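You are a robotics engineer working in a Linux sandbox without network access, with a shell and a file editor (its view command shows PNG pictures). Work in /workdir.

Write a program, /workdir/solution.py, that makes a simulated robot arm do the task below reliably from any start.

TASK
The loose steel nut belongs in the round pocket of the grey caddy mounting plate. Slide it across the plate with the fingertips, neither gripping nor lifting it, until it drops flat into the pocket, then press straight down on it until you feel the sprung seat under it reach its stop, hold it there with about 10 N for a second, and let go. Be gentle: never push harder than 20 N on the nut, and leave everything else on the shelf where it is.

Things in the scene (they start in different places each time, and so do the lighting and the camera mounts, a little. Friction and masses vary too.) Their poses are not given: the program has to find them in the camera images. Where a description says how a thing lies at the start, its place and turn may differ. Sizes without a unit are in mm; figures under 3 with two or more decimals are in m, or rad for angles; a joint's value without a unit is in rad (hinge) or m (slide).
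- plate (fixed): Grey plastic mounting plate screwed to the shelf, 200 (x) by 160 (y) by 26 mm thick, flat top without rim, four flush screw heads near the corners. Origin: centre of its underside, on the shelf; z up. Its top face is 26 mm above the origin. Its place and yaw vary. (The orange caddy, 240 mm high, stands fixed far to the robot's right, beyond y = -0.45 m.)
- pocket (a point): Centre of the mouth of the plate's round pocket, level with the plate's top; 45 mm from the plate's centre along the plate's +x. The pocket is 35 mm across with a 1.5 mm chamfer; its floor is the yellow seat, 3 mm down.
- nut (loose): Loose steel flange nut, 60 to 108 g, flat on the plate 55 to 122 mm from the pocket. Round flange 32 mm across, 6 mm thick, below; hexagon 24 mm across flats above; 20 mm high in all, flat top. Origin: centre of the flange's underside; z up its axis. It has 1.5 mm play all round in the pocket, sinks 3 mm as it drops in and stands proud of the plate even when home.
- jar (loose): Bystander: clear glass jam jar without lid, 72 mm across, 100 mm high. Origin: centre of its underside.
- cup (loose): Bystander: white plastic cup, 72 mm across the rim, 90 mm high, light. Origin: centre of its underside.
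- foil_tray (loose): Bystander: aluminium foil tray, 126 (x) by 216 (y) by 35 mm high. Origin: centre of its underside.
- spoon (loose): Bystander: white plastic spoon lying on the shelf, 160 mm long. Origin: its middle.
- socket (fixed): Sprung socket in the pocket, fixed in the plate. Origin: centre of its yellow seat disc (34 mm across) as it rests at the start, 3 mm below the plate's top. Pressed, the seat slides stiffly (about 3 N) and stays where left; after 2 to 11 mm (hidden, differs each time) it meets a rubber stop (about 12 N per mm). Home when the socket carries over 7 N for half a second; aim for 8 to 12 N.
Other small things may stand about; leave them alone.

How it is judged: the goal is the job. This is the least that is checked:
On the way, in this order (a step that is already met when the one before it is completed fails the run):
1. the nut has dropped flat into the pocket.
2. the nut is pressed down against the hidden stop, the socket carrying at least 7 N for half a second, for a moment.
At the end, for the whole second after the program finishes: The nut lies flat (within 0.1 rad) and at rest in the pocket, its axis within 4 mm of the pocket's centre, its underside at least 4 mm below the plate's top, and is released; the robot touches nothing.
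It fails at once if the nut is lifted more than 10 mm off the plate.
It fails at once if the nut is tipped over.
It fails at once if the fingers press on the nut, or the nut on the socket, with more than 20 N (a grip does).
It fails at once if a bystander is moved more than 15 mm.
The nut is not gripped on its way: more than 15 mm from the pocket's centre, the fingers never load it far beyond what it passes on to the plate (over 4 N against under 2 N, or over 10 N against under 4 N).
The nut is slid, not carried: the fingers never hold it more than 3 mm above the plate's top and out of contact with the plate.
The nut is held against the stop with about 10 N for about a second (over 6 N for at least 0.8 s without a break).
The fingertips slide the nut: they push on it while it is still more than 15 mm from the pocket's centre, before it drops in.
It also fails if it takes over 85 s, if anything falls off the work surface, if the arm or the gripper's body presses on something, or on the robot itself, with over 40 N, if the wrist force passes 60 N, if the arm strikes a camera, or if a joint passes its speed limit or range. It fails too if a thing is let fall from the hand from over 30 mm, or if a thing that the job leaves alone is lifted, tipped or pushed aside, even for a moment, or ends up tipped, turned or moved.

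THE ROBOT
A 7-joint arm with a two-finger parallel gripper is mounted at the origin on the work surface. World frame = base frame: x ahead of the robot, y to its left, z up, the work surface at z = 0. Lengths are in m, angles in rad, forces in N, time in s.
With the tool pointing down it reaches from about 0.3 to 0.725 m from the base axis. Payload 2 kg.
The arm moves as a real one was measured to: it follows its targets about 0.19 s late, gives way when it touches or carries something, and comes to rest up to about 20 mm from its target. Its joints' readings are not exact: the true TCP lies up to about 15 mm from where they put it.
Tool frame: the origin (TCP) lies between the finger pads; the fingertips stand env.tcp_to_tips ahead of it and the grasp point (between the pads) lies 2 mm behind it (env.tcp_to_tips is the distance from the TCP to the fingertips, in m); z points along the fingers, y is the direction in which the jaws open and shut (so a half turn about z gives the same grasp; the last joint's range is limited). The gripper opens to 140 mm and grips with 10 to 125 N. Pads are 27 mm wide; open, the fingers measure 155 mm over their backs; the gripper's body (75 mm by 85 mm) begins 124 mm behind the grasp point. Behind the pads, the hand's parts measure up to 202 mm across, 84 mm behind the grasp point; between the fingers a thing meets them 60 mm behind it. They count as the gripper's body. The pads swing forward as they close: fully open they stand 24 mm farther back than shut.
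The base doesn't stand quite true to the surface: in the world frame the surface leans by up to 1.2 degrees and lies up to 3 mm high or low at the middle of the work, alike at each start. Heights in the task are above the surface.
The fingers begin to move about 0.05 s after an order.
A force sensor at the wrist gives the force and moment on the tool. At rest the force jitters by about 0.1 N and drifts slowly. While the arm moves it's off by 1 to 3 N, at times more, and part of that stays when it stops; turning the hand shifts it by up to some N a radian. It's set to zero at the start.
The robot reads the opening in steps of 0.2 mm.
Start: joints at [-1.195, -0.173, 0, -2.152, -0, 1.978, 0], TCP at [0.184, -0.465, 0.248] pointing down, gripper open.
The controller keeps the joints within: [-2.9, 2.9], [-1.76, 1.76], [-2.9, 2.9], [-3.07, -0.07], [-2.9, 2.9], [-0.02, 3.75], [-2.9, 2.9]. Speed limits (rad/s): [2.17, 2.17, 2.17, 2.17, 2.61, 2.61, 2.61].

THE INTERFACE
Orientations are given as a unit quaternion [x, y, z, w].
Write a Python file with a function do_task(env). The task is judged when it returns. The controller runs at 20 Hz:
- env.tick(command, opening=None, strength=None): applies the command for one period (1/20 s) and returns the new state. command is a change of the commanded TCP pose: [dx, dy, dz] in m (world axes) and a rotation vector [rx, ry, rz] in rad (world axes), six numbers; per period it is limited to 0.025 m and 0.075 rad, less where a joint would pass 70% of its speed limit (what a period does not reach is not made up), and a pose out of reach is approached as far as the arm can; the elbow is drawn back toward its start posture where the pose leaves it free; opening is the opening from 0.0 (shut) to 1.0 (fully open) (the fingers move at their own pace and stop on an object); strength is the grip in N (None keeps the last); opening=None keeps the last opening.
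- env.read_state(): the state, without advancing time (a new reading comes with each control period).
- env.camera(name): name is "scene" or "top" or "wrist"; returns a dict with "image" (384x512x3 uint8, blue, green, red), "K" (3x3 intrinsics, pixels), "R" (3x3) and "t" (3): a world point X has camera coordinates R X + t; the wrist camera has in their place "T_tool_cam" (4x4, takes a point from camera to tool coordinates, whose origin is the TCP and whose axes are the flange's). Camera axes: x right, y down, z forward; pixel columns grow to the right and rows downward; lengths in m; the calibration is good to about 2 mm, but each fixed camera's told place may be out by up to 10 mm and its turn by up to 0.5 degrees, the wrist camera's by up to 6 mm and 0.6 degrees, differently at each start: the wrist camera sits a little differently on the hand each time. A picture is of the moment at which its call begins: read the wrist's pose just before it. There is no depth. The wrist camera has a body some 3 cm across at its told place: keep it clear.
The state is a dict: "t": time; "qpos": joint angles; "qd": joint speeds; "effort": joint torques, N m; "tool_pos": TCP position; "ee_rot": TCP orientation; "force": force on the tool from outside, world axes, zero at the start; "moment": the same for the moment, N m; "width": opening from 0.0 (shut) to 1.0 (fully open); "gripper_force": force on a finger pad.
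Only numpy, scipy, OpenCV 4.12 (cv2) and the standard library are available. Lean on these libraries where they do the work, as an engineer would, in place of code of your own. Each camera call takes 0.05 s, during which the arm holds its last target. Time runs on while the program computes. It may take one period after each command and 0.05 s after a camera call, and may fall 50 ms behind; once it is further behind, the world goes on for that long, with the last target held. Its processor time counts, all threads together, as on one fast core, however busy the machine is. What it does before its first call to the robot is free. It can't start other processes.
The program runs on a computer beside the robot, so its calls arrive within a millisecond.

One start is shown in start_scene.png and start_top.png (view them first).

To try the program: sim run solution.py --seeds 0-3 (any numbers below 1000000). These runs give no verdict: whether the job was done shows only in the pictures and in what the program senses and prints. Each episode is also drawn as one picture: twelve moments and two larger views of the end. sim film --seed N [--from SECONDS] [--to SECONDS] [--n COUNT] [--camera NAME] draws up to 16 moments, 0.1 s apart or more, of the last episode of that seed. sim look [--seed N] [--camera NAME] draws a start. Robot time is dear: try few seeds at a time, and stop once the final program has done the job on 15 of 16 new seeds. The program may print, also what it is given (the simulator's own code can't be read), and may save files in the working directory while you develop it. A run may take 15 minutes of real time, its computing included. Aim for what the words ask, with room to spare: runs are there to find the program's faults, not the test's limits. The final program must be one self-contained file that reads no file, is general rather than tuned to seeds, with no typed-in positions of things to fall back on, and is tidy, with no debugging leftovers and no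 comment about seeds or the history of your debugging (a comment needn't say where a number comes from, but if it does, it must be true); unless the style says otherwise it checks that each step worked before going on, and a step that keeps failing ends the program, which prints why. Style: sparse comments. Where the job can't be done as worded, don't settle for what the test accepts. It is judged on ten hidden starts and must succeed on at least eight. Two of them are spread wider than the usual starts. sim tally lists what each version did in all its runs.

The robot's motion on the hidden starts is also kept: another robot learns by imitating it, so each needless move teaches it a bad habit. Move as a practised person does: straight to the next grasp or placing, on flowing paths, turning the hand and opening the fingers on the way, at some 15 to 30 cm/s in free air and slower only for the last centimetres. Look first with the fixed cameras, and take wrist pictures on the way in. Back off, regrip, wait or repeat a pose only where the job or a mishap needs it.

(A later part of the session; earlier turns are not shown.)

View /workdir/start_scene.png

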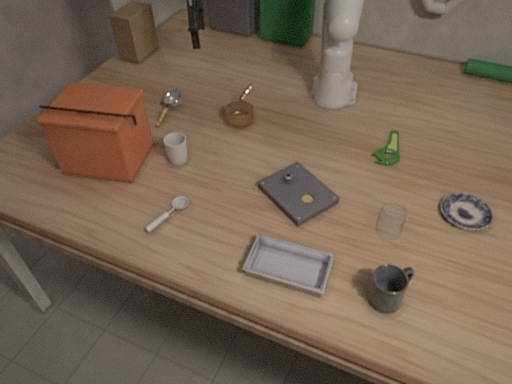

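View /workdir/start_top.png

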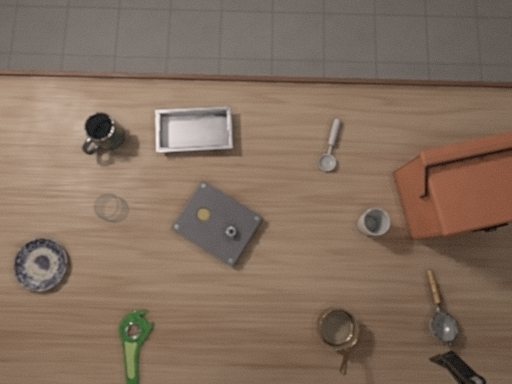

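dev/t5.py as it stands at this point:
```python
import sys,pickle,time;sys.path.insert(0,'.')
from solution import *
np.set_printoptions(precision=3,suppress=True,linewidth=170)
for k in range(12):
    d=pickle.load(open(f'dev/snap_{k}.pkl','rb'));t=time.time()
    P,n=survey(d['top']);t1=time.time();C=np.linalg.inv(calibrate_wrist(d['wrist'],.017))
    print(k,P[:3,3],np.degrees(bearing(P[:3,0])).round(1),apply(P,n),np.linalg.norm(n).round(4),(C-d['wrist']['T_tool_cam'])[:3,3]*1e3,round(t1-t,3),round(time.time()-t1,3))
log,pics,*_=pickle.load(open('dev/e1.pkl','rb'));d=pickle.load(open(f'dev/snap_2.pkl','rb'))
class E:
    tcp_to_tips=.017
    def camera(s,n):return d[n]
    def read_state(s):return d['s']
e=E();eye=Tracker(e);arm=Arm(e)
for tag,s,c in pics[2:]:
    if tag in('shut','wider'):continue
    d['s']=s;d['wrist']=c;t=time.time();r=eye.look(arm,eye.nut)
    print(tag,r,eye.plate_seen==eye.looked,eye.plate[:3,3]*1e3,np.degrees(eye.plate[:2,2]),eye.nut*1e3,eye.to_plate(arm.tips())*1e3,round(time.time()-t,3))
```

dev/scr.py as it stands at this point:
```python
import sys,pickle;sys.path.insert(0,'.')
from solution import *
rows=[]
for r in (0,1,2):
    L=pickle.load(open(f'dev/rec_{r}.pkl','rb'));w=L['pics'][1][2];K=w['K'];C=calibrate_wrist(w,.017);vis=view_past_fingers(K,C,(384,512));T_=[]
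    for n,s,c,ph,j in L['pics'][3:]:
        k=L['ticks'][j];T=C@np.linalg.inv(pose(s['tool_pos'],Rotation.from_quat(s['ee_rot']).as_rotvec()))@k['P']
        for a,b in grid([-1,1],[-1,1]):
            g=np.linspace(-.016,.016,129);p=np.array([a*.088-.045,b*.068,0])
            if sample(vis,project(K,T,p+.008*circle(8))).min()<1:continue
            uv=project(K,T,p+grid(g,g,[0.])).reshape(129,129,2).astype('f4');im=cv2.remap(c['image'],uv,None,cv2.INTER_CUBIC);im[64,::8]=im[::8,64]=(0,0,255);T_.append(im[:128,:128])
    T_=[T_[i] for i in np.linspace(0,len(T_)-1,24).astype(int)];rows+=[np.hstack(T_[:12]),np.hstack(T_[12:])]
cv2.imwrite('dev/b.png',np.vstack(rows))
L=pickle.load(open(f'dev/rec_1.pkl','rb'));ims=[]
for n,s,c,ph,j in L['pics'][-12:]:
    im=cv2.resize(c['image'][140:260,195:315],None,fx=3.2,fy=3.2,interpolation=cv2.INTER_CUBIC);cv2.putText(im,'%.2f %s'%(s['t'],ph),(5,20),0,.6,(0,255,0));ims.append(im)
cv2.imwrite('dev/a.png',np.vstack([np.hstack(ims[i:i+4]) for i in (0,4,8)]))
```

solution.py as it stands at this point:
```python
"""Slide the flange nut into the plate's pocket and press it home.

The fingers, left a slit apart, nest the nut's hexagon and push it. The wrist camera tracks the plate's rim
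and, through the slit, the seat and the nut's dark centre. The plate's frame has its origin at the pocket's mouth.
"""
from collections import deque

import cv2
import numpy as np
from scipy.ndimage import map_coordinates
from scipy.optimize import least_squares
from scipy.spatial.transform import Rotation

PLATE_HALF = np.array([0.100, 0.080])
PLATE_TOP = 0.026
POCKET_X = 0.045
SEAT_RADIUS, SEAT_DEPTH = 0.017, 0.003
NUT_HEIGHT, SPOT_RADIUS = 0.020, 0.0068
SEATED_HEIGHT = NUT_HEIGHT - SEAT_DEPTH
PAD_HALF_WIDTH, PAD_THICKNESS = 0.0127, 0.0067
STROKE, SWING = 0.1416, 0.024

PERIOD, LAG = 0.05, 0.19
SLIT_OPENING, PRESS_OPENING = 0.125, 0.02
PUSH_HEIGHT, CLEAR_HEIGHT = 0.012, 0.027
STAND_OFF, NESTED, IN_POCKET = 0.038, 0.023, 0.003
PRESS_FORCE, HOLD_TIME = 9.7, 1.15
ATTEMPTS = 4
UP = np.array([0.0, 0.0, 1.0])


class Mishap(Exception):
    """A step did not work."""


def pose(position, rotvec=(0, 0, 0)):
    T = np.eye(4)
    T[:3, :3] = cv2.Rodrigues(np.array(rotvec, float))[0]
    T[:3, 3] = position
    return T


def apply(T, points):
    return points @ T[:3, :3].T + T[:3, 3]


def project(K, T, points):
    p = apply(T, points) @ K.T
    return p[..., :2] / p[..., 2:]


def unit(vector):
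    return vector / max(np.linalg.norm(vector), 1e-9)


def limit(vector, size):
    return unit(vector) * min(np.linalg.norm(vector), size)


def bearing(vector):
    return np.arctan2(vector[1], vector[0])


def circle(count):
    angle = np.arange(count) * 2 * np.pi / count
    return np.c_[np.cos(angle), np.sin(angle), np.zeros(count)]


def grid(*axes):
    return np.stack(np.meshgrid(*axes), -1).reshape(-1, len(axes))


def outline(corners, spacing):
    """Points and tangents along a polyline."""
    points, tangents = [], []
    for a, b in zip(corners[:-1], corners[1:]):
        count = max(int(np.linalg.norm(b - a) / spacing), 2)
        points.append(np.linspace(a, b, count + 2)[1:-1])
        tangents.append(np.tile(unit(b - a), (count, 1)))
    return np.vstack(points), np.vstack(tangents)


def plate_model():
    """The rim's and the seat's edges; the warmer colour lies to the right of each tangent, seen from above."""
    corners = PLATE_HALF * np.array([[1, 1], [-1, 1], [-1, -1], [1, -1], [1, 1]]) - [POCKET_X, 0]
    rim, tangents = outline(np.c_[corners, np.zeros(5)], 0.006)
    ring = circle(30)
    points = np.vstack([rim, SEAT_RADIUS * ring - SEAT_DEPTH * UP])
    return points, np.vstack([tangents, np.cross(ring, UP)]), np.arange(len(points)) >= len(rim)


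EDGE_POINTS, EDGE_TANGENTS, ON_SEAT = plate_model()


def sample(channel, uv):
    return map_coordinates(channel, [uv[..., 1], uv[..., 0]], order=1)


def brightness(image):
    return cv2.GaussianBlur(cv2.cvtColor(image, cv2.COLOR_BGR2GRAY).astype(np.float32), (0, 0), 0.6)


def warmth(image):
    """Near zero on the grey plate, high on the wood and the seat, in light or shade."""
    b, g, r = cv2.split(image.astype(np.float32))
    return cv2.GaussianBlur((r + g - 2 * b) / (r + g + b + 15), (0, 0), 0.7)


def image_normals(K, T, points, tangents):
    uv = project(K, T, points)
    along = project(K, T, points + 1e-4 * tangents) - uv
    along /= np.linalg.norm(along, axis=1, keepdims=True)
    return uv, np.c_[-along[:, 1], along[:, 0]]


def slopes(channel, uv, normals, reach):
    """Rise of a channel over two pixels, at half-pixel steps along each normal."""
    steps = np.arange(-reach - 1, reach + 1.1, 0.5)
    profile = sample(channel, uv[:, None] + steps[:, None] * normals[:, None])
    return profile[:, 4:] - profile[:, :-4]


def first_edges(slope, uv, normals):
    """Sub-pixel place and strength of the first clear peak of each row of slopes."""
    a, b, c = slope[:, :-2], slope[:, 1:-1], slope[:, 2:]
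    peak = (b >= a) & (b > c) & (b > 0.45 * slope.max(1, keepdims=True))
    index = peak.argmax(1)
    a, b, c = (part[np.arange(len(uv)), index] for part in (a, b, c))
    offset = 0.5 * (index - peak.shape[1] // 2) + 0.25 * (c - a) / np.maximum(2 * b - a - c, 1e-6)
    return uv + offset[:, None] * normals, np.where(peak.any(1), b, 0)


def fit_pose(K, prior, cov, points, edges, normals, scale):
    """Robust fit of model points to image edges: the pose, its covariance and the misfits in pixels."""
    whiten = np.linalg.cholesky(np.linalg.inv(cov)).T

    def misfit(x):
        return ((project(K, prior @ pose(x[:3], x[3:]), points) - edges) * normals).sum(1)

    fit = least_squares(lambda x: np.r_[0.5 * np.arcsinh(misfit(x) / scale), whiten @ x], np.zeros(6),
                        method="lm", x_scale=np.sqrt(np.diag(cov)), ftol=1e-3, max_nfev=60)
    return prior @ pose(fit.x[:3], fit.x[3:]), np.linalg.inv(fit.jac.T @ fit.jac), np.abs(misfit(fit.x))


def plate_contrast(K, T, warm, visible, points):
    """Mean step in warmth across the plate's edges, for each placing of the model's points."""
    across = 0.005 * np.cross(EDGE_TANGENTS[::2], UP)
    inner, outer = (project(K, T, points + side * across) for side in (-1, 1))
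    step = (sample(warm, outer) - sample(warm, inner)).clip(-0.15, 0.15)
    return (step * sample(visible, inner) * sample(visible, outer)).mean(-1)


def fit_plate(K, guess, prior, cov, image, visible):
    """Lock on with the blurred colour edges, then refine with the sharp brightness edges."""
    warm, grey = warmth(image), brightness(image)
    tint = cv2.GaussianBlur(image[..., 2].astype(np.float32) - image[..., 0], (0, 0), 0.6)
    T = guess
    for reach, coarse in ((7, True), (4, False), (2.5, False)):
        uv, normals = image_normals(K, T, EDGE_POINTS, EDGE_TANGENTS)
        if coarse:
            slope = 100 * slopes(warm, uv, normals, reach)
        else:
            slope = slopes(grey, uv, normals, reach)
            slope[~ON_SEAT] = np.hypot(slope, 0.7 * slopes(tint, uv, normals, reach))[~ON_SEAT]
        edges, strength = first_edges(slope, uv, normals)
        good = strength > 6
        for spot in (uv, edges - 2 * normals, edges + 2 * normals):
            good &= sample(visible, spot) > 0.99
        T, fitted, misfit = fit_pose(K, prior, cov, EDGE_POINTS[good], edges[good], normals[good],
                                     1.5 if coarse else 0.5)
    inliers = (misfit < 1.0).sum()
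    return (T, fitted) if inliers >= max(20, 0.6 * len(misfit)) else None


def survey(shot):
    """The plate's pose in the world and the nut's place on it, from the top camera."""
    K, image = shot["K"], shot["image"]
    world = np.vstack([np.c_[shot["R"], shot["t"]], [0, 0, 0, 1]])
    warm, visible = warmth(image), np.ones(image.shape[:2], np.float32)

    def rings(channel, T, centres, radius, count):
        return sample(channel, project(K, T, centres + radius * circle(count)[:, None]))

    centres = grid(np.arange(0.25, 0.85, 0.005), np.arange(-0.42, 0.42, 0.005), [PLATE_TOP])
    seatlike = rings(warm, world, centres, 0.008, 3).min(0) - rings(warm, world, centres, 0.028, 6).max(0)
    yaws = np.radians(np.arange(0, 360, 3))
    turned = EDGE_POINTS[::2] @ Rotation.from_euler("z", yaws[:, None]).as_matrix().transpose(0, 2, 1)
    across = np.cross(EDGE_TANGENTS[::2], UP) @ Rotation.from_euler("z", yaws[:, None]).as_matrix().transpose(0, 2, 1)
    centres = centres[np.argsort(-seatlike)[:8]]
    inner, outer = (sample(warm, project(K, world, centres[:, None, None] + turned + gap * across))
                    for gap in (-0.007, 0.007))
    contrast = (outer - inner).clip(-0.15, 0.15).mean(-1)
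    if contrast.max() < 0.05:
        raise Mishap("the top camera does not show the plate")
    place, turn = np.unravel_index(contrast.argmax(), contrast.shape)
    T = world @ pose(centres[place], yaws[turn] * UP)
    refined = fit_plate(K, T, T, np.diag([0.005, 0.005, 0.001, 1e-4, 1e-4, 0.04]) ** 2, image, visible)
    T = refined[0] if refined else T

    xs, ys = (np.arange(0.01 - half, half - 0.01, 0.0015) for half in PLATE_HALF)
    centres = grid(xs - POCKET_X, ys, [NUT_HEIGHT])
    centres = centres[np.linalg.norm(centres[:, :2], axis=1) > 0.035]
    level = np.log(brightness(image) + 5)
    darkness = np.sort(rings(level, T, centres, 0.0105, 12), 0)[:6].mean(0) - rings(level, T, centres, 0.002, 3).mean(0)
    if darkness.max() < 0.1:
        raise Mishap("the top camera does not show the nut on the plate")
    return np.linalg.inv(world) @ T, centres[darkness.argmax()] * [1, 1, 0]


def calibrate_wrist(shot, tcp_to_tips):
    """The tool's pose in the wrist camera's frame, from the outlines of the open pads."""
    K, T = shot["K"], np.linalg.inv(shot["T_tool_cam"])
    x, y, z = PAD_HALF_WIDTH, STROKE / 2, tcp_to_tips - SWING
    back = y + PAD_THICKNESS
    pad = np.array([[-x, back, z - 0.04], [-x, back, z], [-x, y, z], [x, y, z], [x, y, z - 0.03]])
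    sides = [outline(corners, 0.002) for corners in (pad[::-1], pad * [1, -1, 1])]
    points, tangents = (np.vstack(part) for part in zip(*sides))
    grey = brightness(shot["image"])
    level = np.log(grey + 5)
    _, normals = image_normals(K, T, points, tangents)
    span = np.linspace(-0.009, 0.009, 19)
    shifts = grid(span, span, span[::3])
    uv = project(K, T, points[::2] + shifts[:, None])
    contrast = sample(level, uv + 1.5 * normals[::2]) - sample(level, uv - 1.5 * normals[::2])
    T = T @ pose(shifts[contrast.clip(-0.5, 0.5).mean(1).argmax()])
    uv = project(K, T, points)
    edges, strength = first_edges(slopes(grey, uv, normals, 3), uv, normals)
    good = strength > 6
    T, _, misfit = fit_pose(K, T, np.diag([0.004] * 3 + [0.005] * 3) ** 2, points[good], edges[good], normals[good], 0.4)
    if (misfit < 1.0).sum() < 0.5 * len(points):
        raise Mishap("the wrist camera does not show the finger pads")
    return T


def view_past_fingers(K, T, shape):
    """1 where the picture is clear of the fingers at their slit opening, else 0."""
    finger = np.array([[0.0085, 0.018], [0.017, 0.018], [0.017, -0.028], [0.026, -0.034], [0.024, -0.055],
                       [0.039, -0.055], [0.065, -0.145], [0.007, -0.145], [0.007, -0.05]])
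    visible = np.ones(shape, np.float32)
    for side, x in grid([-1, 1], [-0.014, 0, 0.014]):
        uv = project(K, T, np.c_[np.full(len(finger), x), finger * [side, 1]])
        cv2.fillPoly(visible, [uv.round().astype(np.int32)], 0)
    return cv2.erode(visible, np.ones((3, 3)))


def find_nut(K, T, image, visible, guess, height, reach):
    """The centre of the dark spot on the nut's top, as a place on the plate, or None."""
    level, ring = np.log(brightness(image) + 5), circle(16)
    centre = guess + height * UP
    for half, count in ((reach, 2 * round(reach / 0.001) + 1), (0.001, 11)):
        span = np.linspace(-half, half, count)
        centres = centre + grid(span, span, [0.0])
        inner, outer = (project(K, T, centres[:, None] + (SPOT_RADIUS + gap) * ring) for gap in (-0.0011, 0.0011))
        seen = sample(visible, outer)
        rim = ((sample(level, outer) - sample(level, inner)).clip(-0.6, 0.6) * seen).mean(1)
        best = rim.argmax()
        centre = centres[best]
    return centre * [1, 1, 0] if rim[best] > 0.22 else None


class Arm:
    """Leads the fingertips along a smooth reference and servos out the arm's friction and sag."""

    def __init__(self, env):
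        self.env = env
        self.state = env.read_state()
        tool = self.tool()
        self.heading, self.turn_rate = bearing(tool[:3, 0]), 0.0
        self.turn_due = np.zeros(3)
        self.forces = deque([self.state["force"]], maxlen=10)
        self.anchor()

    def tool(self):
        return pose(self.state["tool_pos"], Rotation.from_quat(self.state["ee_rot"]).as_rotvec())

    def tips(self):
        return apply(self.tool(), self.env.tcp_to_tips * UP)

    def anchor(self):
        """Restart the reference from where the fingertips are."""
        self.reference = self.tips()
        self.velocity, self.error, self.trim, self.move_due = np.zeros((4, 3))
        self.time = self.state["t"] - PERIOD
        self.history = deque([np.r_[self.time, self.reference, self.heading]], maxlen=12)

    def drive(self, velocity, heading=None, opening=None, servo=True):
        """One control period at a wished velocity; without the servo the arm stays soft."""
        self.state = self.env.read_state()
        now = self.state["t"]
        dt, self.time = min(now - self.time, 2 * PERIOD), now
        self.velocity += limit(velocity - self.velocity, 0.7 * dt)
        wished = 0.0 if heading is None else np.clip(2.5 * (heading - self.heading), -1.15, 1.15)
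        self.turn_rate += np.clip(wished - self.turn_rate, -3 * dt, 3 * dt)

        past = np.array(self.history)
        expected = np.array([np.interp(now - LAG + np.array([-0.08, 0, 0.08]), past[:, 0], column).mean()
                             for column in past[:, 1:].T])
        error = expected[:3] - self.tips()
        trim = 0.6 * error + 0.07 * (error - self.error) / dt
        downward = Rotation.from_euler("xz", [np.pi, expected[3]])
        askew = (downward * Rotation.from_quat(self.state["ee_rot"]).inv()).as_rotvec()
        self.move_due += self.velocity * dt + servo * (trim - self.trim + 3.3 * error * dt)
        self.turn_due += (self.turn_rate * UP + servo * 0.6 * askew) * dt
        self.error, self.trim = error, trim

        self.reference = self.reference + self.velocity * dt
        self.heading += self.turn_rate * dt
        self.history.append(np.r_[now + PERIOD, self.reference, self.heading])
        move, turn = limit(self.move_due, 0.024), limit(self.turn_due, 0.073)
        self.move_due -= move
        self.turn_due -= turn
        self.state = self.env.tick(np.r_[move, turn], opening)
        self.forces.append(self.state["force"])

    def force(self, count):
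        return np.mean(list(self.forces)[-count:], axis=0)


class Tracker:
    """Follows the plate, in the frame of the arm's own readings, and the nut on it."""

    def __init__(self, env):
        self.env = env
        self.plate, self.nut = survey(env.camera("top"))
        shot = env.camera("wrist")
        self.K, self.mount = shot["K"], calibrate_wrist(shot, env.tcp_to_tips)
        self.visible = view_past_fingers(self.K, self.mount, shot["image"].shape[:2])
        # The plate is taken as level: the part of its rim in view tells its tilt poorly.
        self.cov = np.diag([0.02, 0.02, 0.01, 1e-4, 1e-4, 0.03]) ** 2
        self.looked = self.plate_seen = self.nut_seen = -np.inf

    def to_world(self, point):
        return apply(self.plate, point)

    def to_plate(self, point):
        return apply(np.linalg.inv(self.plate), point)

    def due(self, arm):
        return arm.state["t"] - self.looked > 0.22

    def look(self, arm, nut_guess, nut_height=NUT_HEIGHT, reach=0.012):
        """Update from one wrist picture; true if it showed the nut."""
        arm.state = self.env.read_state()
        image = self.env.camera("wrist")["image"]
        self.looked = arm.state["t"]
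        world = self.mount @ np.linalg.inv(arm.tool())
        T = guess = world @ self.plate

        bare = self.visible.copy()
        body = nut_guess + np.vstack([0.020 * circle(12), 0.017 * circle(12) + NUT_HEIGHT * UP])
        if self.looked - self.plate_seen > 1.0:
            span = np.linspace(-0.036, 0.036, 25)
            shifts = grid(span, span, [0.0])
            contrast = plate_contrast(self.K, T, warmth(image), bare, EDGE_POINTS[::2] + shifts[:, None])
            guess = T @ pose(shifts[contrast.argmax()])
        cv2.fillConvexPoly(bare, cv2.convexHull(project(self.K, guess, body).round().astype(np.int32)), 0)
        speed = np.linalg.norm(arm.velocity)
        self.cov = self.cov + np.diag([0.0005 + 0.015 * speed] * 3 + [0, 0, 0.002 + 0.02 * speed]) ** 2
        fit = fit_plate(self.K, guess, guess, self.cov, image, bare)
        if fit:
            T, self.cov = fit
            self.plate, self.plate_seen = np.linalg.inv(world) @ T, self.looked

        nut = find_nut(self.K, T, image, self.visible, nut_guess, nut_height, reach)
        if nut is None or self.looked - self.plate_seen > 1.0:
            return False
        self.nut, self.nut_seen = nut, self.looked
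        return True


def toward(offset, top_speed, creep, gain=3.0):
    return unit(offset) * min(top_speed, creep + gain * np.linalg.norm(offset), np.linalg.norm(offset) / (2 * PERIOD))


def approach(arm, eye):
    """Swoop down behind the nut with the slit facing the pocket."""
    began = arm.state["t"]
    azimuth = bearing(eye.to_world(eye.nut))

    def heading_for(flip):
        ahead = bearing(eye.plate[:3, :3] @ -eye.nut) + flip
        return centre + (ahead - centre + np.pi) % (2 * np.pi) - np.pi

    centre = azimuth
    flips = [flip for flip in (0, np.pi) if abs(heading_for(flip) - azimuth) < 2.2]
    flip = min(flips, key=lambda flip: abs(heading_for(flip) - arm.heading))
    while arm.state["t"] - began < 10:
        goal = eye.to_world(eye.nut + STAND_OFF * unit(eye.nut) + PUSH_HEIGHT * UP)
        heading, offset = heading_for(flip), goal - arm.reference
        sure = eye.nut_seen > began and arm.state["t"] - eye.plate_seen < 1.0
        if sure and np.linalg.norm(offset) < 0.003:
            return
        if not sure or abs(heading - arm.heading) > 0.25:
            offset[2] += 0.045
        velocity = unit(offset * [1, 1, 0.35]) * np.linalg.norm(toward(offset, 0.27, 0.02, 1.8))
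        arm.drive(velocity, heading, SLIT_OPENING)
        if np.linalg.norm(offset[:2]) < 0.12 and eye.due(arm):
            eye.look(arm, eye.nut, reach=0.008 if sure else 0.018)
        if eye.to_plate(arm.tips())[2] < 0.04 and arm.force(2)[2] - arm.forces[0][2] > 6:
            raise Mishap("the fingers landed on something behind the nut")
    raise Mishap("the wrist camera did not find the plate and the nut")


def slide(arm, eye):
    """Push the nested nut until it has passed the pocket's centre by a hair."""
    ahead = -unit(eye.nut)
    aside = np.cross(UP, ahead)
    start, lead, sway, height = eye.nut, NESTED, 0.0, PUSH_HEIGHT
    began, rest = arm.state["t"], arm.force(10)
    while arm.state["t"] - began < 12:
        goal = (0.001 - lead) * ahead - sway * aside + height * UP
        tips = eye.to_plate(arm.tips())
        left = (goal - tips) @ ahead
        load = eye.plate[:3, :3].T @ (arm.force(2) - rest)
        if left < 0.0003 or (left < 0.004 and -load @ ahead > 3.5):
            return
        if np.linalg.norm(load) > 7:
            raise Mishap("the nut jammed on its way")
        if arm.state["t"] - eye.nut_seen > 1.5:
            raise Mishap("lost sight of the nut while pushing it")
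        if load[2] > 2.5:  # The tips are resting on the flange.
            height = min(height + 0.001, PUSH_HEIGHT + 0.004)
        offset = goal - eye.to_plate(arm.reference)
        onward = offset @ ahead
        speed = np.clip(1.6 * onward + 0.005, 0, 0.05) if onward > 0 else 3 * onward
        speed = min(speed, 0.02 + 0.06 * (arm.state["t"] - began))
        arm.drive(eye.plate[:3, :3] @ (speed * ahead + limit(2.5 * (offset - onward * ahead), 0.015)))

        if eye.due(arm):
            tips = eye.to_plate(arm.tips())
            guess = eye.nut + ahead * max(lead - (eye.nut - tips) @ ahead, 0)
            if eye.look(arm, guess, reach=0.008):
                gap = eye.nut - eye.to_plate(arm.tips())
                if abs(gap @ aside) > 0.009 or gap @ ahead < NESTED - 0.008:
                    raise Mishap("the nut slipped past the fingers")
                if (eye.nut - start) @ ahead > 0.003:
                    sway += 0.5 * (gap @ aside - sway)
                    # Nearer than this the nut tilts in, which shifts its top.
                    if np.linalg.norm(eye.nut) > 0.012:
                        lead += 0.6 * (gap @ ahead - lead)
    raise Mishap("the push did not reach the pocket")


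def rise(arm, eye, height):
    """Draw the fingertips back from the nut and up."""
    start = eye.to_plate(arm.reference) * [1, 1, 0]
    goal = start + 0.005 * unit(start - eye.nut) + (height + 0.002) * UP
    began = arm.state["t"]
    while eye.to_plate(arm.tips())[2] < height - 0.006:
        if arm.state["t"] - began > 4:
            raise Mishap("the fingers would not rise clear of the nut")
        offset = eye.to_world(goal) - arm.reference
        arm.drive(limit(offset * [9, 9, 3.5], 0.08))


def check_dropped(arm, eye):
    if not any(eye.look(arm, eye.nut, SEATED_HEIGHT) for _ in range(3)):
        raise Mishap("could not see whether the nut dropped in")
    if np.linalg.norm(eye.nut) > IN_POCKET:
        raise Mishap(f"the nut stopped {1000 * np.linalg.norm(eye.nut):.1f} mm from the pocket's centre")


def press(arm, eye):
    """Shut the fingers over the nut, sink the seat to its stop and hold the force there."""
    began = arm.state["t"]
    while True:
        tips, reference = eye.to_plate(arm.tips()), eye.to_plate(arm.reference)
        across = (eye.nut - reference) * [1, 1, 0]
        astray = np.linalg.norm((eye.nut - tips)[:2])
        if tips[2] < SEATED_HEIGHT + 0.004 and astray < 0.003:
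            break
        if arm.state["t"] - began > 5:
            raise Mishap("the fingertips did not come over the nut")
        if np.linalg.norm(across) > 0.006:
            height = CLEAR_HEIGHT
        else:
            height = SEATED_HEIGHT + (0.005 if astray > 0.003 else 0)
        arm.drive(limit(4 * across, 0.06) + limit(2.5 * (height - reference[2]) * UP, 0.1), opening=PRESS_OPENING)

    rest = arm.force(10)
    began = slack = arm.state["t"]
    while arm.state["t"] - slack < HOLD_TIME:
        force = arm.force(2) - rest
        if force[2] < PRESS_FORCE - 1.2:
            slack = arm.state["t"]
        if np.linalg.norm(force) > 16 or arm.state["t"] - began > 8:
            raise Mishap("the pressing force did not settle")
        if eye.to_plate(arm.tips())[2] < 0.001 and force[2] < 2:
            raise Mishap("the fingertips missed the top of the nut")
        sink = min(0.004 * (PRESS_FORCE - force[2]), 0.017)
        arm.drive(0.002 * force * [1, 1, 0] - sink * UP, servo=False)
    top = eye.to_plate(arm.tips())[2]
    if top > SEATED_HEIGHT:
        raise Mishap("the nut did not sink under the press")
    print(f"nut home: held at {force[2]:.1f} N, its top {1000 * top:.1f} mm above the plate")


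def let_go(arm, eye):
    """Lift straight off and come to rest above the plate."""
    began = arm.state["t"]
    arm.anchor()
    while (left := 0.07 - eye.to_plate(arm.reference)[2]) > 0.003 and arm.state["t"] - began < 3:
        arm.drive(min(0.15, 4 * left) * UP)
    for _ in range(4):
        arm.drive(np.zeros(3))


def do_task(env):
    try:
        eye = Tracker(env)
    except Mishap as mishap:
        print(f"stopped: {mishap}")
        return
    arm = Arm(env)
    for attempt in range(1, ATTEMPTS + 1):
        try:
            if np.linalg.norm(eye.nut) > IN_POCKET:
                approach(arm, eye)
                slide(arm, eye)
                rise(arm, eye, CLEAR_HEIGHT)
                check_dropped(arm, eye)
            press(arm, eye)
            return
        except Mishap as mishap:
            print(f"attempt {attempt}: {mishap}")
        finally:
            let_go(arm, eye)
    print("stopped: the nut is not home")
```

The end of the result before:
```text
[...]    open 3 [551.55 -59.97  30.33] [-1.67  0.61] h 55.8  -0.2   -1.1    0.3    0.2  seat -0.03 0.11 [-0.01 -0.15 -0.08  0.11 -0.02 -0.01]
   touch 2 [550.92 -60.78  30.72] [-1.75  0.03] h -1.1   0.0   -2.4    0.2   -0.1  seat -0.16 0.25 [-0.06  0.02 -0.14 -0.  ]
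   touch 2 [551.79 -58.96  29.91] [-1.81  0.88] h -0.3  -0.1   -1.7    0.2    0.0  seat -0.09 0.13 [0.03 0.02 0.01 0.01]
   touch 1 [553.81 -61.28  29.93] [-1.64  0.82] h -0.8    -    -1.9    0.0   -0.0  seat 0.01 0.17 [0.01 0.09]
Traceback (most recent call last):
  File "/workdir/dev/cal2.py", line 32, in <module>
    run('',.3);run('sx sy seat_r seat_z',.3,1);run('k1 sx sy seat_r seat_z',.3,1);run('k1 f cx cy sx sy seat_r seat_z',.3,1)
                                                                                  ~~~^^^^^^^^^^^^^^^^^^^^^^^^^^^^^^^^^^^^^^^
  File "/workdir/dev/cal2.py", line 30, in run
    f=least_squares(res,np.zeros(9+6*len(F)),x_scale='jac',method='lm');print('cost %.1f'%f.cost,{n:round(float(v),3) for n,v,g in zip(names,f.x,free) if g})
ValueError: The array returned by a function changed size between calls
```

```bash
cd /workdir; cat > dev/p2.py <<'E'
exec(open('dev/ed.py').read())
rep("POCKET_X = 0.045\n","POCKET_X, SCREW_INSET = 0.045, 0.012\n")
rep("""EDGE_POINTS, EDGE_TANGENTS, ON_SEAT = plate_model()
""","""def slot_template():
    \"\"\"Responds to a screw's dark slot, which runs along the plate's x, against the rest of its head.\"\"\"
    x, y = np.meshgrid(*[np.arange(-14, 15) * SLOT_STEP] * 2)
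    slot = cv2.GaussianBlur(np.float32((abs(x) < 0.0041) & (abs(y) < 0.0009)), (0, 0), 1)
    head = np.hypot(x, y) < 0.0054
    return np.float32(head / head.sum() - slot / slot.sum())


EDGE_POINTS, EDGE_TANGENTS, ON_SEAT = plate_model()
# The plate's two short edges are bevelled and catch the light, so they count for little.
EDGE_WEIGHTS = np.where(ON_SEAT, 0.6, np.where(EDGE_TANGENTS[:, 0] != 0, 0.35, 0.08))
SCREWS = np.c_[grid([-1, 1], [-1, 1]) * (PLATE_HALF - SCREW_INSET) - [POCKET_X, 0], np.zeros(4)]
SLOT_STEP = 0.0004
SLOT = slot_template()
""")
rep("edges, normals, scale):","edges, normals, weights, scale):")
rep("0.5 * np.arcsinh(misfit(x) / scale)","weights * np.arcsinh(misfit(x) / scale)")
rep("normals[good], 0.4)","normals[good], 0.5, 0.4)")
between("def fit_plate","def survey",'''def find_screws(K, T, grey, visible):
    """The screws in view, each as two edge measurements: along the picture's rows and along its columns."""
    span = np.arange(-24, 25) * SLOT_STEP
    points, pixels = [], []
    for screw in SCREWS:
        if sample(visible, project(K, T, screw + 0.006 * circle(8))).min() < 0.99:
            continue
        patch = sample(grey, project(K, T, screw + grid(span, span, [0.0]))).reshape(len(span), -1)
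        score = cv2.matchTemplate(np.log(patch + 5), SLOT, cv2.TM_CCORR)
        if score[1:-1, 1:-1].max() == score.max() > 0.13:
            row, column = (np.array(center_of_mass((score - 0.85 * score.max()).clip(0))) - len(score) // 2) * SLOT_STEP
            points += [screw] * 2
            pixels += [project(K, T, screw + [column, row, 0])] * 2
    return np.reshape(points, (-1, 3)), np.reshape(pixels, (-1, 2)), np.tile(np.eye(2), (len(points) // 2, 1))


def fit_plate(K, prior, cov, image, visible):
    """Lock on with the blurred colour edges, then refine with the sharp brightness edges and the screws."""
    warm, grey = warmth(image), brightness(image)
    tint = cv2.GaussianBlur(image[..., 2].astype(np.float32) - image[..., 0], (0, 0), 0.6)
    T = prior
    for reach, coarse in ((7, True), (4, False), (2.5, False)):
        uv, normals = image_normals(K, T, EDGE_POINTS, EDGE_TANGENTS)
        if coarse:
            slope = 100 * slopes(warm, uv, normals, reach)
        else:
            slope = slopes(grey, uv, normals, reach)
            slope[~ON_SEAT] = np.hypot(slope, 0.7 * slopes(tint, uv, normals, reach))[~ON_SEAT]
        edges, strength = first_edges(slope, uv, normals)
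        good = strength > 6
        for spot in (uv, edges - 2 * normals, edges + 2 * normals):
            good &= sample(visible, spot) > 0.99
        screws = find_screws(K, T, grey, visible)
        found = [np.vstack(pair) for pair in zip((EDGE_POINTS[good], edges[good], normals[good]), screws)]
        weights = np.r_[np.full(good.sum(), 0.4) if coarse else EDGE_WEIGHTS[good], np.full(len(screws[0]), 2.0)]
        T, fitted, misfit = fit_pose(K, prior, cov, *found, weights, 2.0 if coarse else 0.5)
    agree = misfit < 1.2
    return (T, fitted) if agree.sum() >= 12 and np.average(agree, weights=weights) > 0.7 else None


''')
rep("import map_coordinates","import center_of_mass, map_coordinates")
rep("fit_plate(K, T, T, np","fit_plate(K, T, np")
rep("fit_plate(self.K, guess, guess,","fit_plate(self.K, guess,")
rep("        # The plate is taken as level: the part of its rim in view tells its tilt poorly.\n        self.cov = np.diag([0.02, 0.02, 0.01, 1e-4, 1e-4, 0.03]) ** 2","        self.cov = np.diag([0.02, 0.02, 0.01, 0.02, 0.02, 0.03]) ** 2")
rep("[0, 0, 0.002 + 0.02 * speed])","[0.001 + 0.02 * speed] * 3)")
open('solution.py','w').write(s)
E
python3 dev/p2.py; python3 dev/t5.py; cat > dev/replay.py <<'E'
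import sys,pickle,time;sys.path.insert(0,'.')
import solution as S
from solution import *
np.set_printoptions(precision=1,suppress=True,linewidth=200,formatter={'float':lambda x:'%6.1f'%x})
fs=S.find_screws
def spy(*a):
    global N;r=fs(*a);N=len(r[0])//2;return r
S.find_screws=spy
for r in sys.argv[1:]:
    L=pickle.load(open(f'dev/rec_{r}.pkl','rb'));d={'top':L['pics'][0][2],'wrist':L['pics'][1][2],'s':L['pics'][1][1]}
    class E:
        tcp_to_tips=.017
        def camera(s,n):return d[n]
        def read_state(s):return d['s']
    e=E();eye=Tracker(e);arm=Arm(e);a=-unit(eye.nut);B=np.array([a,np.cross(UP,a),UP])
    for n,s,c,ph,j in L['pics'][2:]:
        d['s']=s;d['wrist']=c;t=time.time();k=L['ticks'];arm.velocity=(k[j-1]['ref']-k[j-2]['ref'])/.05
        ok=eye.look(arm,k[j]['nut'],.017 if ph[0]=='c' else .02)
        print(r,'%5.2f'%s['t'],ph[:5],int(ok),int(eye.plate_seen==eye.looked),N,eye.plate[:3,3]*1e3,np.degrees(eye.plate[:2,2]),'nut',(B@eye.nut)[:2]*1e3,'tips',B@eye.to_plate(arm.tips())*1e3,'%.3f'%(time.time()-t))
E
python3 dev/replay.py 0 1 2
```

```text
0 [0.656 0.026 0.026] -67.4 [0.607 0.056 0.026] 0.0576 [-3.418  1.248  1.922] 0.046 0.015
1 [ 0.568 -0.101  0.026] -57.9 [ 0.508 -0.081  0.026] 0.0625 [ 1.21   0.321 -4.405] 0.041 0.014
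2 [0.576 0.02  0.026] -56.1 [0.512 0.035 0.026] 0.0655 [-4.195  0.503 -0.985] 0.039 0.014
3 [0.615 0.013 0.026] 11.3 [0.552 0.046 0.026] 0.0708 [ 0.679 -0.216  2.337] 0.04 0.013
4 [0.556 0.112 0.026] 61.6 [0.487 0.091 0.026] 0.0725 [-2.258 -4.417  0.781] 0.039 0.013
5 [ 0.544 -0.057  0.026] -29.9 [ 0.468 -0.028  0.026] 0.082 [ 4.662  1.282 -2.711] 0.04 0.014
6 [0.613 0.189 0.026] 39.1 [0.557 0.159 0.026] 0.0628 [-1.164 -2.137  1.161] 0.038 0.014
7 [0.456 0.112 0.026] -37.4 [0.434 0.167 0.026] 0.0594 [-0.569 -1.96   1.577] 0.041 0.015
8 [ 0.672 -0.073  0.026] -18.0 [ 0.624 -0.061  0.026] 0.0497 [-0.167  1.675  4.493] 0.04 0.014
9 [ 0.508 -0.066  0.026] 38.0 [ 0.454 -0.115  0.026] 0.0737 [0.368 2.269 1.41 ] 0.041 0.014
10 [0.619 0.004 0.026] -48.7 [0.542 0.09  0.026] 0.1155 [-3.126 -4.092 -3.385] 0.039 0.013
11 [0.452 0.056 0.026] -65.0 [0.411 0.111 0.026] 0.069 [-4.802  1.603 -1.643] 0.042 0.014
mv True True [580.617   8.011  32.721] [-1.144  0.7  ] [-47.6 -43.5   0. ] [ -25.882 -200.601  131.223] 0.023
mv True True [579.313  11.385  30.924] [-1.665  0.572] [-46.8 -44.5   0. ] [-85.037 -87.339 113.778] 0.014
hover True True [578.498  11.602  31.686] [-1.528  0.505] [-47.6 -43.3   0. ] [-86.6   -79.06  110.664] 0.014
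low True True [577.773  12.471  31.609] [-1.392  0.401] [-47.8 -43.1   0. ] [-86.222 -75.802  41.844] 0.023
mv True True [578.082  12.587  31.659] [-1.329  0.37 ] [-48.  -42.9   0. ] [-71.818 -64.93   41.302] 0.023
mv True True [578.067  13.435  31.309] [-1.436  0.307] [-48.  -42.7   0. ] [-50.369 -42.932  39.892] 0.024
mv True True [578.573  13.826  31.182] [-1.314  0.385] [-47.4 -43.7   0. ] [-30.512 -23.445  38.795] 0.024
end True True [578.555  14.142  30.594] [-1.366  0.348] [-47.2 -43.7   0. ] [-26.15  -19.083  38.465] 0.015
turned True True [578.636  12.479  31.188] [-1.409  0.371] [-47.4 -43.9   0. ] [-83.243 -73.896  37.854] 0.024
0  2.10 appro 1 1 2 [ 580.4    6.9   32.9] [  -0.5    0.3] nut [ -65.0    2.0] tips [-152.7 -132.8  139.9] 0.023
0  2.35 appro 1 1 0 [ 580.4    8.0   33.9] [  -0.5    0.4] nut [ -67.1    2.9] tips [-133.4  -74.3  121.7] 0.014
0  2.60 appro 0 1 2 [ 578.8   11.5   31.8] [  -0.9    0.4] nut [ -67.1    2.9] tips [-106.7  -27.5   96.6] 0.013
0  2.85 appro 1 1 2 [ 578.3   12.6   30.6] [  -1.4    0.4] nut [ -64.4   -0.0] tips [ -99.2   -4.5   55.6] 0.013
0  3.10 appro 1 1 2 [ 577.6   12.6   31.3] [  -1.1    0.4] nut [ -64.4    2.3] tips [ -97.3    5.2   34.9] 0.012
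0  3.35 appro 1 1 2 [ 577.6   12.7   31.1] [  -1.0    0.4] nut [ -64.2    0.7] tips [ -92.5    1.4   22.1] 0.012
0  3.60 slide 1 1 2 [ 577.4   12.8   31.1] [  -0.9    0.4] nut [ -65.0    2.5] tips [ -98.0    7.0    3.3] 0.012
0  3.85 slide 1 1 2 [ 577.6   12.5   31.2] [  -0.9    0.3] nut [ -64.7    1.4] tips [ -96.8    2.9    1.6] 0.012
0  4.10 slide 1 1 2 [ 577.9   13.1   31.0] [  -0.9    0.3] nut [ -61.7   -0.4] tips [ -87.1   -1.4    5.6] 0.012
0  4.35 slide 1 1 2 [ 577.9   13.1   31.0] [  -0.9    0.3] nut [ -56.1    3.2] tips [ -77.9    4.5    3.9] 0.012
0  4.60 slide 1 1 2 [ 578.1   13.4   30.7] [  -0.9    0.2] nut [ -38.3   -1.3] tips [ -59.9    0.1    4.2] 0.013
0  4.85 slide 1 1 2 [ 578.1   13.7   30.5] [  -0.9    0.2] nut [ -28.6   -1.3] tips [ -50.1    0.3    4.4] 0.013
0  5.10 slide 1 1 2 [ 578.4   13.9   30.2] [  -0.9    0.2] nut [ -20.4    0.1] tips [ -42.1    1.6    4.7] 0.013
0  5.35 slide 1 1 3 [ 578.4   14.2   30.0] [  -1.1    0.3] nut [  -8.2   -2.3] tips [ -30.2   -0.6    5.1] 0.014
0  5.60 slide 1 1 3 [ 578.4   14.3   30.0] [  -1.2    0.2] nut [  -6.1   -2.2] tips [ -28.0   -0.7    5.2] 0.014
0  5.85 slide 1 1 3 [ 578.5   14.3   29.9] [  -1.3    0.3] nut [  -3.8   -1.5] tips [ -25.6   -0.2    5.3] 0.014
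0  6.10 slide 1 1 3 [ 578.5   14.4   30.0] [  -1.3    0.3] nut [  -1.5   -1.3] tips [ -22.0    0.0    3.1] 0.014
0  6.35 slide 1 1 3 [ 578.5   14.4   30.2] [  -1.3    0.4] nut [  -1.2   -1.6] tips [ -21.7   -0.4    2.1] 0.014
0  6.85 check 1 1 3 [ 578.6   14.4   30.6] [  -1.4    0.4] nut [  -0.6   -1.3] tips [ -23.2   -0.8   18.1] 0.014
1  1.40 appro 1 1 2 [ 512.8  -83.9   28.3] [  -0.5    0.3] nut [ -73.2    0.9] tips [-252.0  -14.1  159.2] 0.020
1  1.65 appro 1 1 2 [ 512.6  -81.6   29.7] [  -1.2    0.6] nut [ -73.4    1.0] tips [-196.0   -7.4  142.4] 0.014
1  1.90 appro 1 1 3 [ 511.8  -79.7   29.4] [  -1.6    1.0] nut [ -73.5    0.8] tips [-140.5   -3.0  106.1] 0.015
1  2.15 appro 1 1 3 [ 511.0  -79.3   29.3] [  -1.8    0.9] nut [ -73.3    0.5] tips [-120.1   -2.4   70.8] 0.014
1  2.40 appro 1 1 4 [ 510.5  -78.9   29.5] [  -1.8    0.8] nut [ -73.3    0.7] tips [-109.4    0.5   43.0] 0.015
1  2.65 appro 1 1 2 [ 510.2  -79.0   29.7] [  -1.8    0.8] nut [ -73.1    0.5] tips [-111.7   -0.2   27.7] 0.013
1  2.90 slide 1 1 2 [ 510.1  -78.8   29.8] [  -1.9    0.7] nut [ -73.1    0.7] tips [-109.8    1.9   17.0] 0.012
1  3.15 slide 1 1 2 [ 510.2  -78.5   30.2] [  -1.9    0.8] nut [ -73.1    0.3] tips [-109.7    1.2   12.7] 0.012
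1  3.40 slide 1 1 2 [ 510.1  -78.2   30.2] [  -2.0    0.8] nut [ -73.3    0.5] tips [-100.3    3.6   12.1] 0.012
1  3.65 slide 1 1 2 [ 510.1  -77.7   30.1] [  -2.1    0.8] nut [ -66.2    0.0] tips [ -89.0    0.3   12.7] 0.013
1  3.90 slide 1 1 2 [ 510.1  -77.4   29.9] [  -2.1    0.8] nut [ -52.4   -0.1] tips [ -75.2    0.0   11.9] 0.013
1  4.15 slide 1 1 2 [ 509.9  -76.9   29.7] [  -2.1    0.8] nut [ -40.4   -1.6] tips [ -62.9   -1.7   11.5] 0.013
1  4.40 slide 1 1 2 [ 509.8  -76.5   29.7] [  -2.1    0.8] nut [ -27.2   -2.1] tips [ -49.8   -2.2   11.4] 0.012
1  4.65 slide 1 1 2 [ 509.6  -76.2   29.7] [  -2.1    0.8] nut [ -16.6   -2.9] tips [ -39.1   -2.8   11.0] 0.012
1  4.90 slide 1 1 2 [ 509.3  -76.0   30.0] [  -2.1    0.8] nut [  -9.2   -2.9] tips [ -32.3   -2.7   11.0] 0.012
1  5.15 slide 1 1 2 [ 509.3  -76.0   29.6] [  -2.1    0.7] nut [  -3.7   -1.0] tips [ -28.1   -1.8   11.6] 0.012
1  5.40 slide 1 1 2 [ 509.4  -75.9   29.6] [  -2.1    0.7] nut [  -2.9   -1.3] tips [ -27.2   -2.0   12.0] 0.012
1  5.65 slide 1 1 2 [ 509.4  -75.9   29.6] [  -2.1    0.7] nut [  -1.3   -1.2] tips [ -25.7   -2.1   13.1] 0.012
1  5.90 slide 1 1 2 [ 509.4  -75.7   29.6] [  -2.1    0.7] nut [   1.5   -1.3] tips [ -23.9   -2.2   12.9] 0.012
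1  6.15 slide 1 1 2 [ 509.5  -75.8   29.3] [  -2.0    0.6] nut [   2.9   -1.2] tips [ -22.8   -2.0   13.0] 0.012
1  7.00 check 1 1 2 [ 509.6  -75.8   29.8] [  -2.0    0.6] nut [  -0.4   -0.1] tips [ -25.5   -6.5   22.2] 0.012
2  2.40 appro 1 1 3 [ 630.9   -8.4   35.6] [  -1.0    1.0] nut [-115.3   -0.0] tips [-120.1 -146.9  138.1] 0.023
2  2.65 appro 1 1 2 [ 630.9   -6.2   34.5] [  -1.0    1.1] nut [-115.5   -0.4] tips [-133.4  -94.0  123.5] 0.013
2  2.90 appro 1 1 1 [ 630.1   -4.5   33.7] [  -1.0    1.1] nut [-116.1   -0.4] tips [-143.7  -37.0   96.9] 0.010
2  3.15 appro 1 1 2 [ 628.8   -3.8   32.7] [  -1.2    0.7] nut [-115.3   -0.6] tips [-148.2   -9.8   65.6] 0.012
2  3.40 appro 1 1 2 [ 628.4   -3.4   32.6] [  -1.2    0.7] nut [-115.5    0.0] tips [-151.7    1.5   43.4] 0.011
2  3.65 appro 1 1 2 [ 628.3   -3.3   32.8] [  -1.3    0.8] nut [-115.5    0.4] tips [-151.3    3.1   28.6] 0.010
2  3.90 slide 1 1 2 [ 628.2   -3.1   32.9] [  -1.3    0.7] nut [-115.5    0.4] tips [-152.9    2.7   18.2] 0.010
2  4.15 slide 1 1 2 [ 628.1   -3.2   32.6] [  -1.3    0.7] nut [-115.3   -0.2] tips [-149.9    0.8   14.6] 0.010
2  4.40 slide 1 1 2 [ 628.4   -3.1   32.9] [  -1.4    0.7] nut [-115.3   -1.0] tips [-142.0   -2.4   13.0] 0.011
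2  4.65 slide 1 1 2 [ 628.8   -3.0   33.0] [  -1.4    0.8] nut [-109.0   -2.2] tips [-130.8   -1.5   12.7] 0.012
2  4.90 slide 1 1 2 [ 629.1   -2.7   32.8] [  -1.5    0.6] nut [ -94.5   -1.3] tips [-116.0   -0.8   11.7] 0.011
2  5.15 slide 1 1 2 [ 629.4   -2.6   32.6] [  -1.4    0.6] nut [ -82.2    0.5] tips [-103.8    0.9   11.6] 0.011
2  5.40 slide 1 1 2 [ 629.6   -2.5   32.4] [  -1.5    0.5] nut [ -68.5    0.4] tips [ -90.1    0.7   11.3] 0.011
2  5.65 slide 1 1 2 [ 629.9   -2.4   32.2] [  -1.5    0.5] nut [ -56.9    0.2] tips [ -78.5    0.4   11.2] 0.011
2  5.90 slide 1 1 2 [ 630.1   -2.2   32.1] [  -1.5    0.5] nut [ -44.8   -0.5] tips [ -66.4   -0.3   11.3] 0.011
2  6.15 slide 1 1 2 [ 630.3   -2.3   32.1] [  -1.5    0.5] nut [ -33.4   -0.1] tips [ -55.0    0.0   11.2] 0.011
2  6.40 slide 1 1 2 [ 630.5   -2.2   32.1] [  -1.5    0.5] nut [ -21.0   -0.3] tips [ -42.6   -0.1   11.0] 0.011
2  6.65 slide 1 1 2 [ 630.7   -2.2   31.9] [  -1.5    0.5] nut [ -11.6    0.4] tips [ -33.3    0.4   10.4] 0.011
2  6.90 slide 1 1 2 [ 630.8   -2.1   31.9] [  -1.6    0.5] nut [  -3.9    0.4] tips [ -27.0    0.7   10.3] 0.011
2  7.15 slide 1 1 2 [ 630.9   -2.1   31.9] [  -1.6    0.5] nut [  -0.8    0.2] tips [ -22.9    0.7    9.8] 0.011
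2  7.40 slide 1 1 2 [ 630.9   -2.1   31.9] [  -1.6    0.5] nut [  -0.4    1.2] tips [ -20.5    1.1   10.2] 0.011
2  7.65 slide 1 1 2 [ 631.0   -2.2   31.8] [  -1.6    0.5] nut [   0.1    0.8] tips [ -20.0    0.8   10.5] 0.011
2  7.90 slide 1 1 2 [ 631.0   -2.2   31.9] [  -1.6    0.5] nut [   0.9    0.8] tips [ -19.5    0.7   10.9] 0.011
2  8.15 slide 1 1 2 [ 631.0   -2.2   31.8] [  -1.7    0.5] nut [   0.9    0.7] tips [ -19.3    0.6   10.9] 0.011
2  8.40 slide 1 1 2 [ 631.0   -2.3   31.9] [  -1.7    0.5] nut [   1.2    0.7] tips [ -19.2    0.6   11.0] 0.011
2  8.65 slide 1 1 2 [ 631.0   -2.3   31.9] [  -1.7    0.5] nut [   1.3    0.7] tips [ -19.0    0.6   11.0] 0.011
2  8.90 slide 1 1 2 [ 631.0   -2.4   32.0] [  -1.7    0.5] nut [   1.3    0.7] tips [ -19.0    0.6   11.1] 0.011
2  9.45 check 1 1 2 [ 631.0   -2.1   32.1] [  -1.7    0.5] nut [   6.5    4.7] tips [ -16.6    4.8   19.9] 0.011
2 10.45 appro 1 1 2 [ 631.2   -2.5   32.3] [  -1.7    0.5] nut [  -1.3    0.3] tips [ -16.8    3.7   65.7] 0.011
2 10.70 appro 1 1 2 [ 631.2   -2.4   32.3] [  -1.7    0.5] nut [  -1.3    0.7] tips [ -17.0    4.4   66.9] 0.011
2 10.95 appro 1 1 2 [ 631.0   -2.6   32.3] [  -1.8    0.5] nut [  -1.3    0.7] tips [ -25.1    3.8   62.7] 0.011
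2 11.20 appro 0 1 3 [ 630.9   -3.0   32.7] [  -1.7    0.8] nut [  -1.3    0.7] tips [ -38.5    3.4   59.6] 0.012
2 11.45 appro 0 1 3 [ 630.8   -3.1   32.6] [  -1.7    0.8] nut [  -1.3    0.7] tips [ -39.8    2.1   58.5] 0.012
2 11.70 appro 1 1 3 [ 630.8   -3.3   32.6] [  -1.8    0.8] nut [  -0.3   -1.7] tips [ -41.0    1.4   57.8] 0.012
2 11.95 appro 1 1 3 [ 630.9   -3.5   32.6] [  -1.8    0.8] nut [  -0.5   -1.1] tips [ -38.8   -0.5   57.7] 0.012
2 12.20 appro 1 1 1 [ 631.1   -3.6   32.6] [  -1.8    0.8] nut [  -0.1   -1.3] tips [ -34.4   -7.8   53.8] 0.011
2 12.45 appro 1 1 2 [ 631.3   -3.8   32.6] [  -1.8    0.8] nut [   0.1   -1.5] tips [ -36.0   -8.3   53.9] 0.012
2 12.70 appro 1 1 2 [ 631.3   -3.6   32.6] [  -1.8    0.8] nut [   0.7   -1.1] tips [ -37.9   -4.7   54.8] 0.012
2 12.95 appro 1 1 3 [ 631.4   -3.3   32.7] [  -1.7    0.7] nut [   0.9   -1.1] tips [ -35.3   -4.4   54.2] 0.013
2 13.20 appro 1 1 2 [ 631.4   -3.1   32.3] [  -1.7    0.8] nut [   1.1   -0.9] tips [ -32.4    7.1   42.5] 0.013
2 13.45 appro 1 1 2 [ 631.7   -2.9   32.1] [  -1.8    0.8] nut [   1.1   -0.7] tips [  -8.8    2.6   34.4] 0.012
2 13.70 appro 1 1 2 [ 632.4   -3.0   31.9] [  -1.9    0.7] nut [   1.1   -1.3] tips [  15.0  -14.0   37.5] 0.013
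2 13.95 appro 1 1 1 [ 632.6   -3.1   31.6] [  -1.9    0.7] nut [   2.1   -0.5] tips [  23.7  -17.0   43.9] 0.011
2 14.20 appro 0 1 1 [ 632.8   -3.2   31.5] [  -1.9    0.8] nut [   2.1   -0.5] tips [  31.4  -24.5   48.8] 0.011
2 14.45 appro 1 1 3 [ 632.7   -3.2   31.5] [  -1.8    0.7] nut [   0.6   -1.9] tips [  30.9  -16.8   55.9] 0.012
2 14.70 appro 1 1 3 [ 632.6   -2.6   31.1] [  -1.9    0.6] nut [   0.1   -1.3] tips [  36.8  -15.8   51.2] 0.012
2 14.95 appro 1 1 3 [ 631.9   -2.9   31.9] [  -1.9    0.7] nut [  -0.2   -2.1] tips [  14.2   -5.9   47.0] 0.013
2 15.20 appro 1 1 3 [ 631.7   -3.4   32.2] [  -1.9    0.8] nut [  -0.7   -0.9] tips [  -9.5  -14.9   51.8] 0.012
2 15.45 appro 1 1 4 [ 631.8   -3.6   32.4] [  -1.8    0.8] nut [  -0.9   -1.1] tips [ -14.7  -24.4   52.9] 0.013
2 15.70 appro 0 1 3 [ 631.4   -3.4   32.5] [  -1.8    0.8] nut [  -0.9   -1.1] tips [ -27.6  -17.4   52.2] 0.012
2 15.95 appro 1 1 3 [ 631.1   -3.4   32.7] [  -1.8    0.8] nut [  -0.2   -2.3] tips [ -36.2   -8.4   53.7] 0.012
2 16.20 appro 1 1 2 [ 631.4   -3.6   32.3] [  -1.8    0.8] nut [  -0.3   -1.3] tips [ -35.9   -8.6   54.2] 0.011
2 16.45 appro 1 1 1 [ 631.7   -3.6   32.3] [  -1.8    0.8] nut [   0.6   -2.3] tips [ -23.9  -20.1   54.3] 0.011
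2 16.70 appro 1 1 3 [ 631.6   -3.9   32.4] [  -1.9    0.8] nut [   0.3   -1.5] tips [ -32.1  -15.1   54.5] 0.012
2 16.95 appro 1 1 2 [ 632.1   -3.8   32.5] [  -1.9    0.8] nut [   1.9   -1.7] tips [ -18.1  -26.4   54.4] 0.012
2 17.20 appro 1 1 2 [ 631.7   -3.6   32.5] [  -1.9    0.8] nut [   1.5   -1.3] tips [ -20.5  -10.2   51.6] 0.012
2 17.45 appro 1 1 2 [ 631.4   -2.6   32.1] [  -1.9    0.8] nut [   0.7   -0.9] tips [  -4.0   17.3   43.9] 0.013
2 17.70 appro 1 1 2 [ 631.0   -2.0   31.9] [  -1.9    0.8] nut [   0.7   -0.9] tips [  -4.7   30.4   41.7] 0.013
2 17.95 appro 1 1 3 [ 630.5   -2.1   32.0] [  -2.0    0.9] nut [   0.3   -0.7] tips [ -19.9   36.5   28.5] 0.013
2 18.20 appro 1 1 2 [ 630.5   -1.9   32.0] [  -1.9    0.9] nut [   0.5   -0.9] tips [ -18.1   32.5   12.3] 0.012
2 18.45 slide 1 1 2 [ 630.4   -1.9   32.0] [  -1.9    0.9] nut [   0.5   -1.1] tips [ -20.6   32.1    7.1] 0.011
2 18.70 slide 1 1 2 [ 630.4   -1.9   32.0] [  -1.9    1.0] nut [   0.5   -0.9] tips [ -21.9   29.8    2.6] 0.012
2 18.95 slide 1 1 2 [ 630.6   -1.9   32.0] [  -1.9    1.0] nut [   0.5   -1.1] tips [ -15.2   24.6    1.9] 0.012
2 19.20 slide 1 1 2 [ 630.6   -2.0   32.1] [  -1.9    1.0] nut [   0.5   -1.7] tips [ -14.6   21.7    1.4] 0.012
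2 19.45 slide 1 1 2 [ 630.7   -2.1   32.0] [  -1.9    1.0] nut [   0.8   -2.6] tips [ -13.1   18.2    3.3] 0.012
2 19.70 slide 1 1 2 [ 630.7   -2.1   32.0] [  -2.0    1.0] nut [   1.1   -2.5] tips [ -12.8   18.2    3.2] 0.012
2 19.95 slide 1 1 2 [ 630.7   -2.1   32.0] [  -2.0    1.0] nut [   1.0   -2.4] tips [ -12.7   18.1    3.2] 0.012
2 20.20 slide 1 1 2 [ 630.7   -2.1   32.0] [  -2.0    1.0] nut [   1.3   -2.5] tips [ -12.5   18.0    3.2] 0.012
2 20.45 slide 1 1 2 [ 630.6   -2.1   32.0] [  -2.0    1.0] nut [   1.2   -2.5] tips [ -12.4   18.0    3.2] 0.012
2 20.70 slide 1 1 2 [ 630.6   -2.1   32.0] [  -2.0    1.0] nut [   1.2   -2.6] tips [ -12.4   17.9    3.3] 0.012
2 21.40 check 1 1 2 [ 630.9   -2.1   32.1] [  -2.0    1.0] nut [   0.2   -1.6] tips [ -12.2   19.3   12.2] 0.012
```

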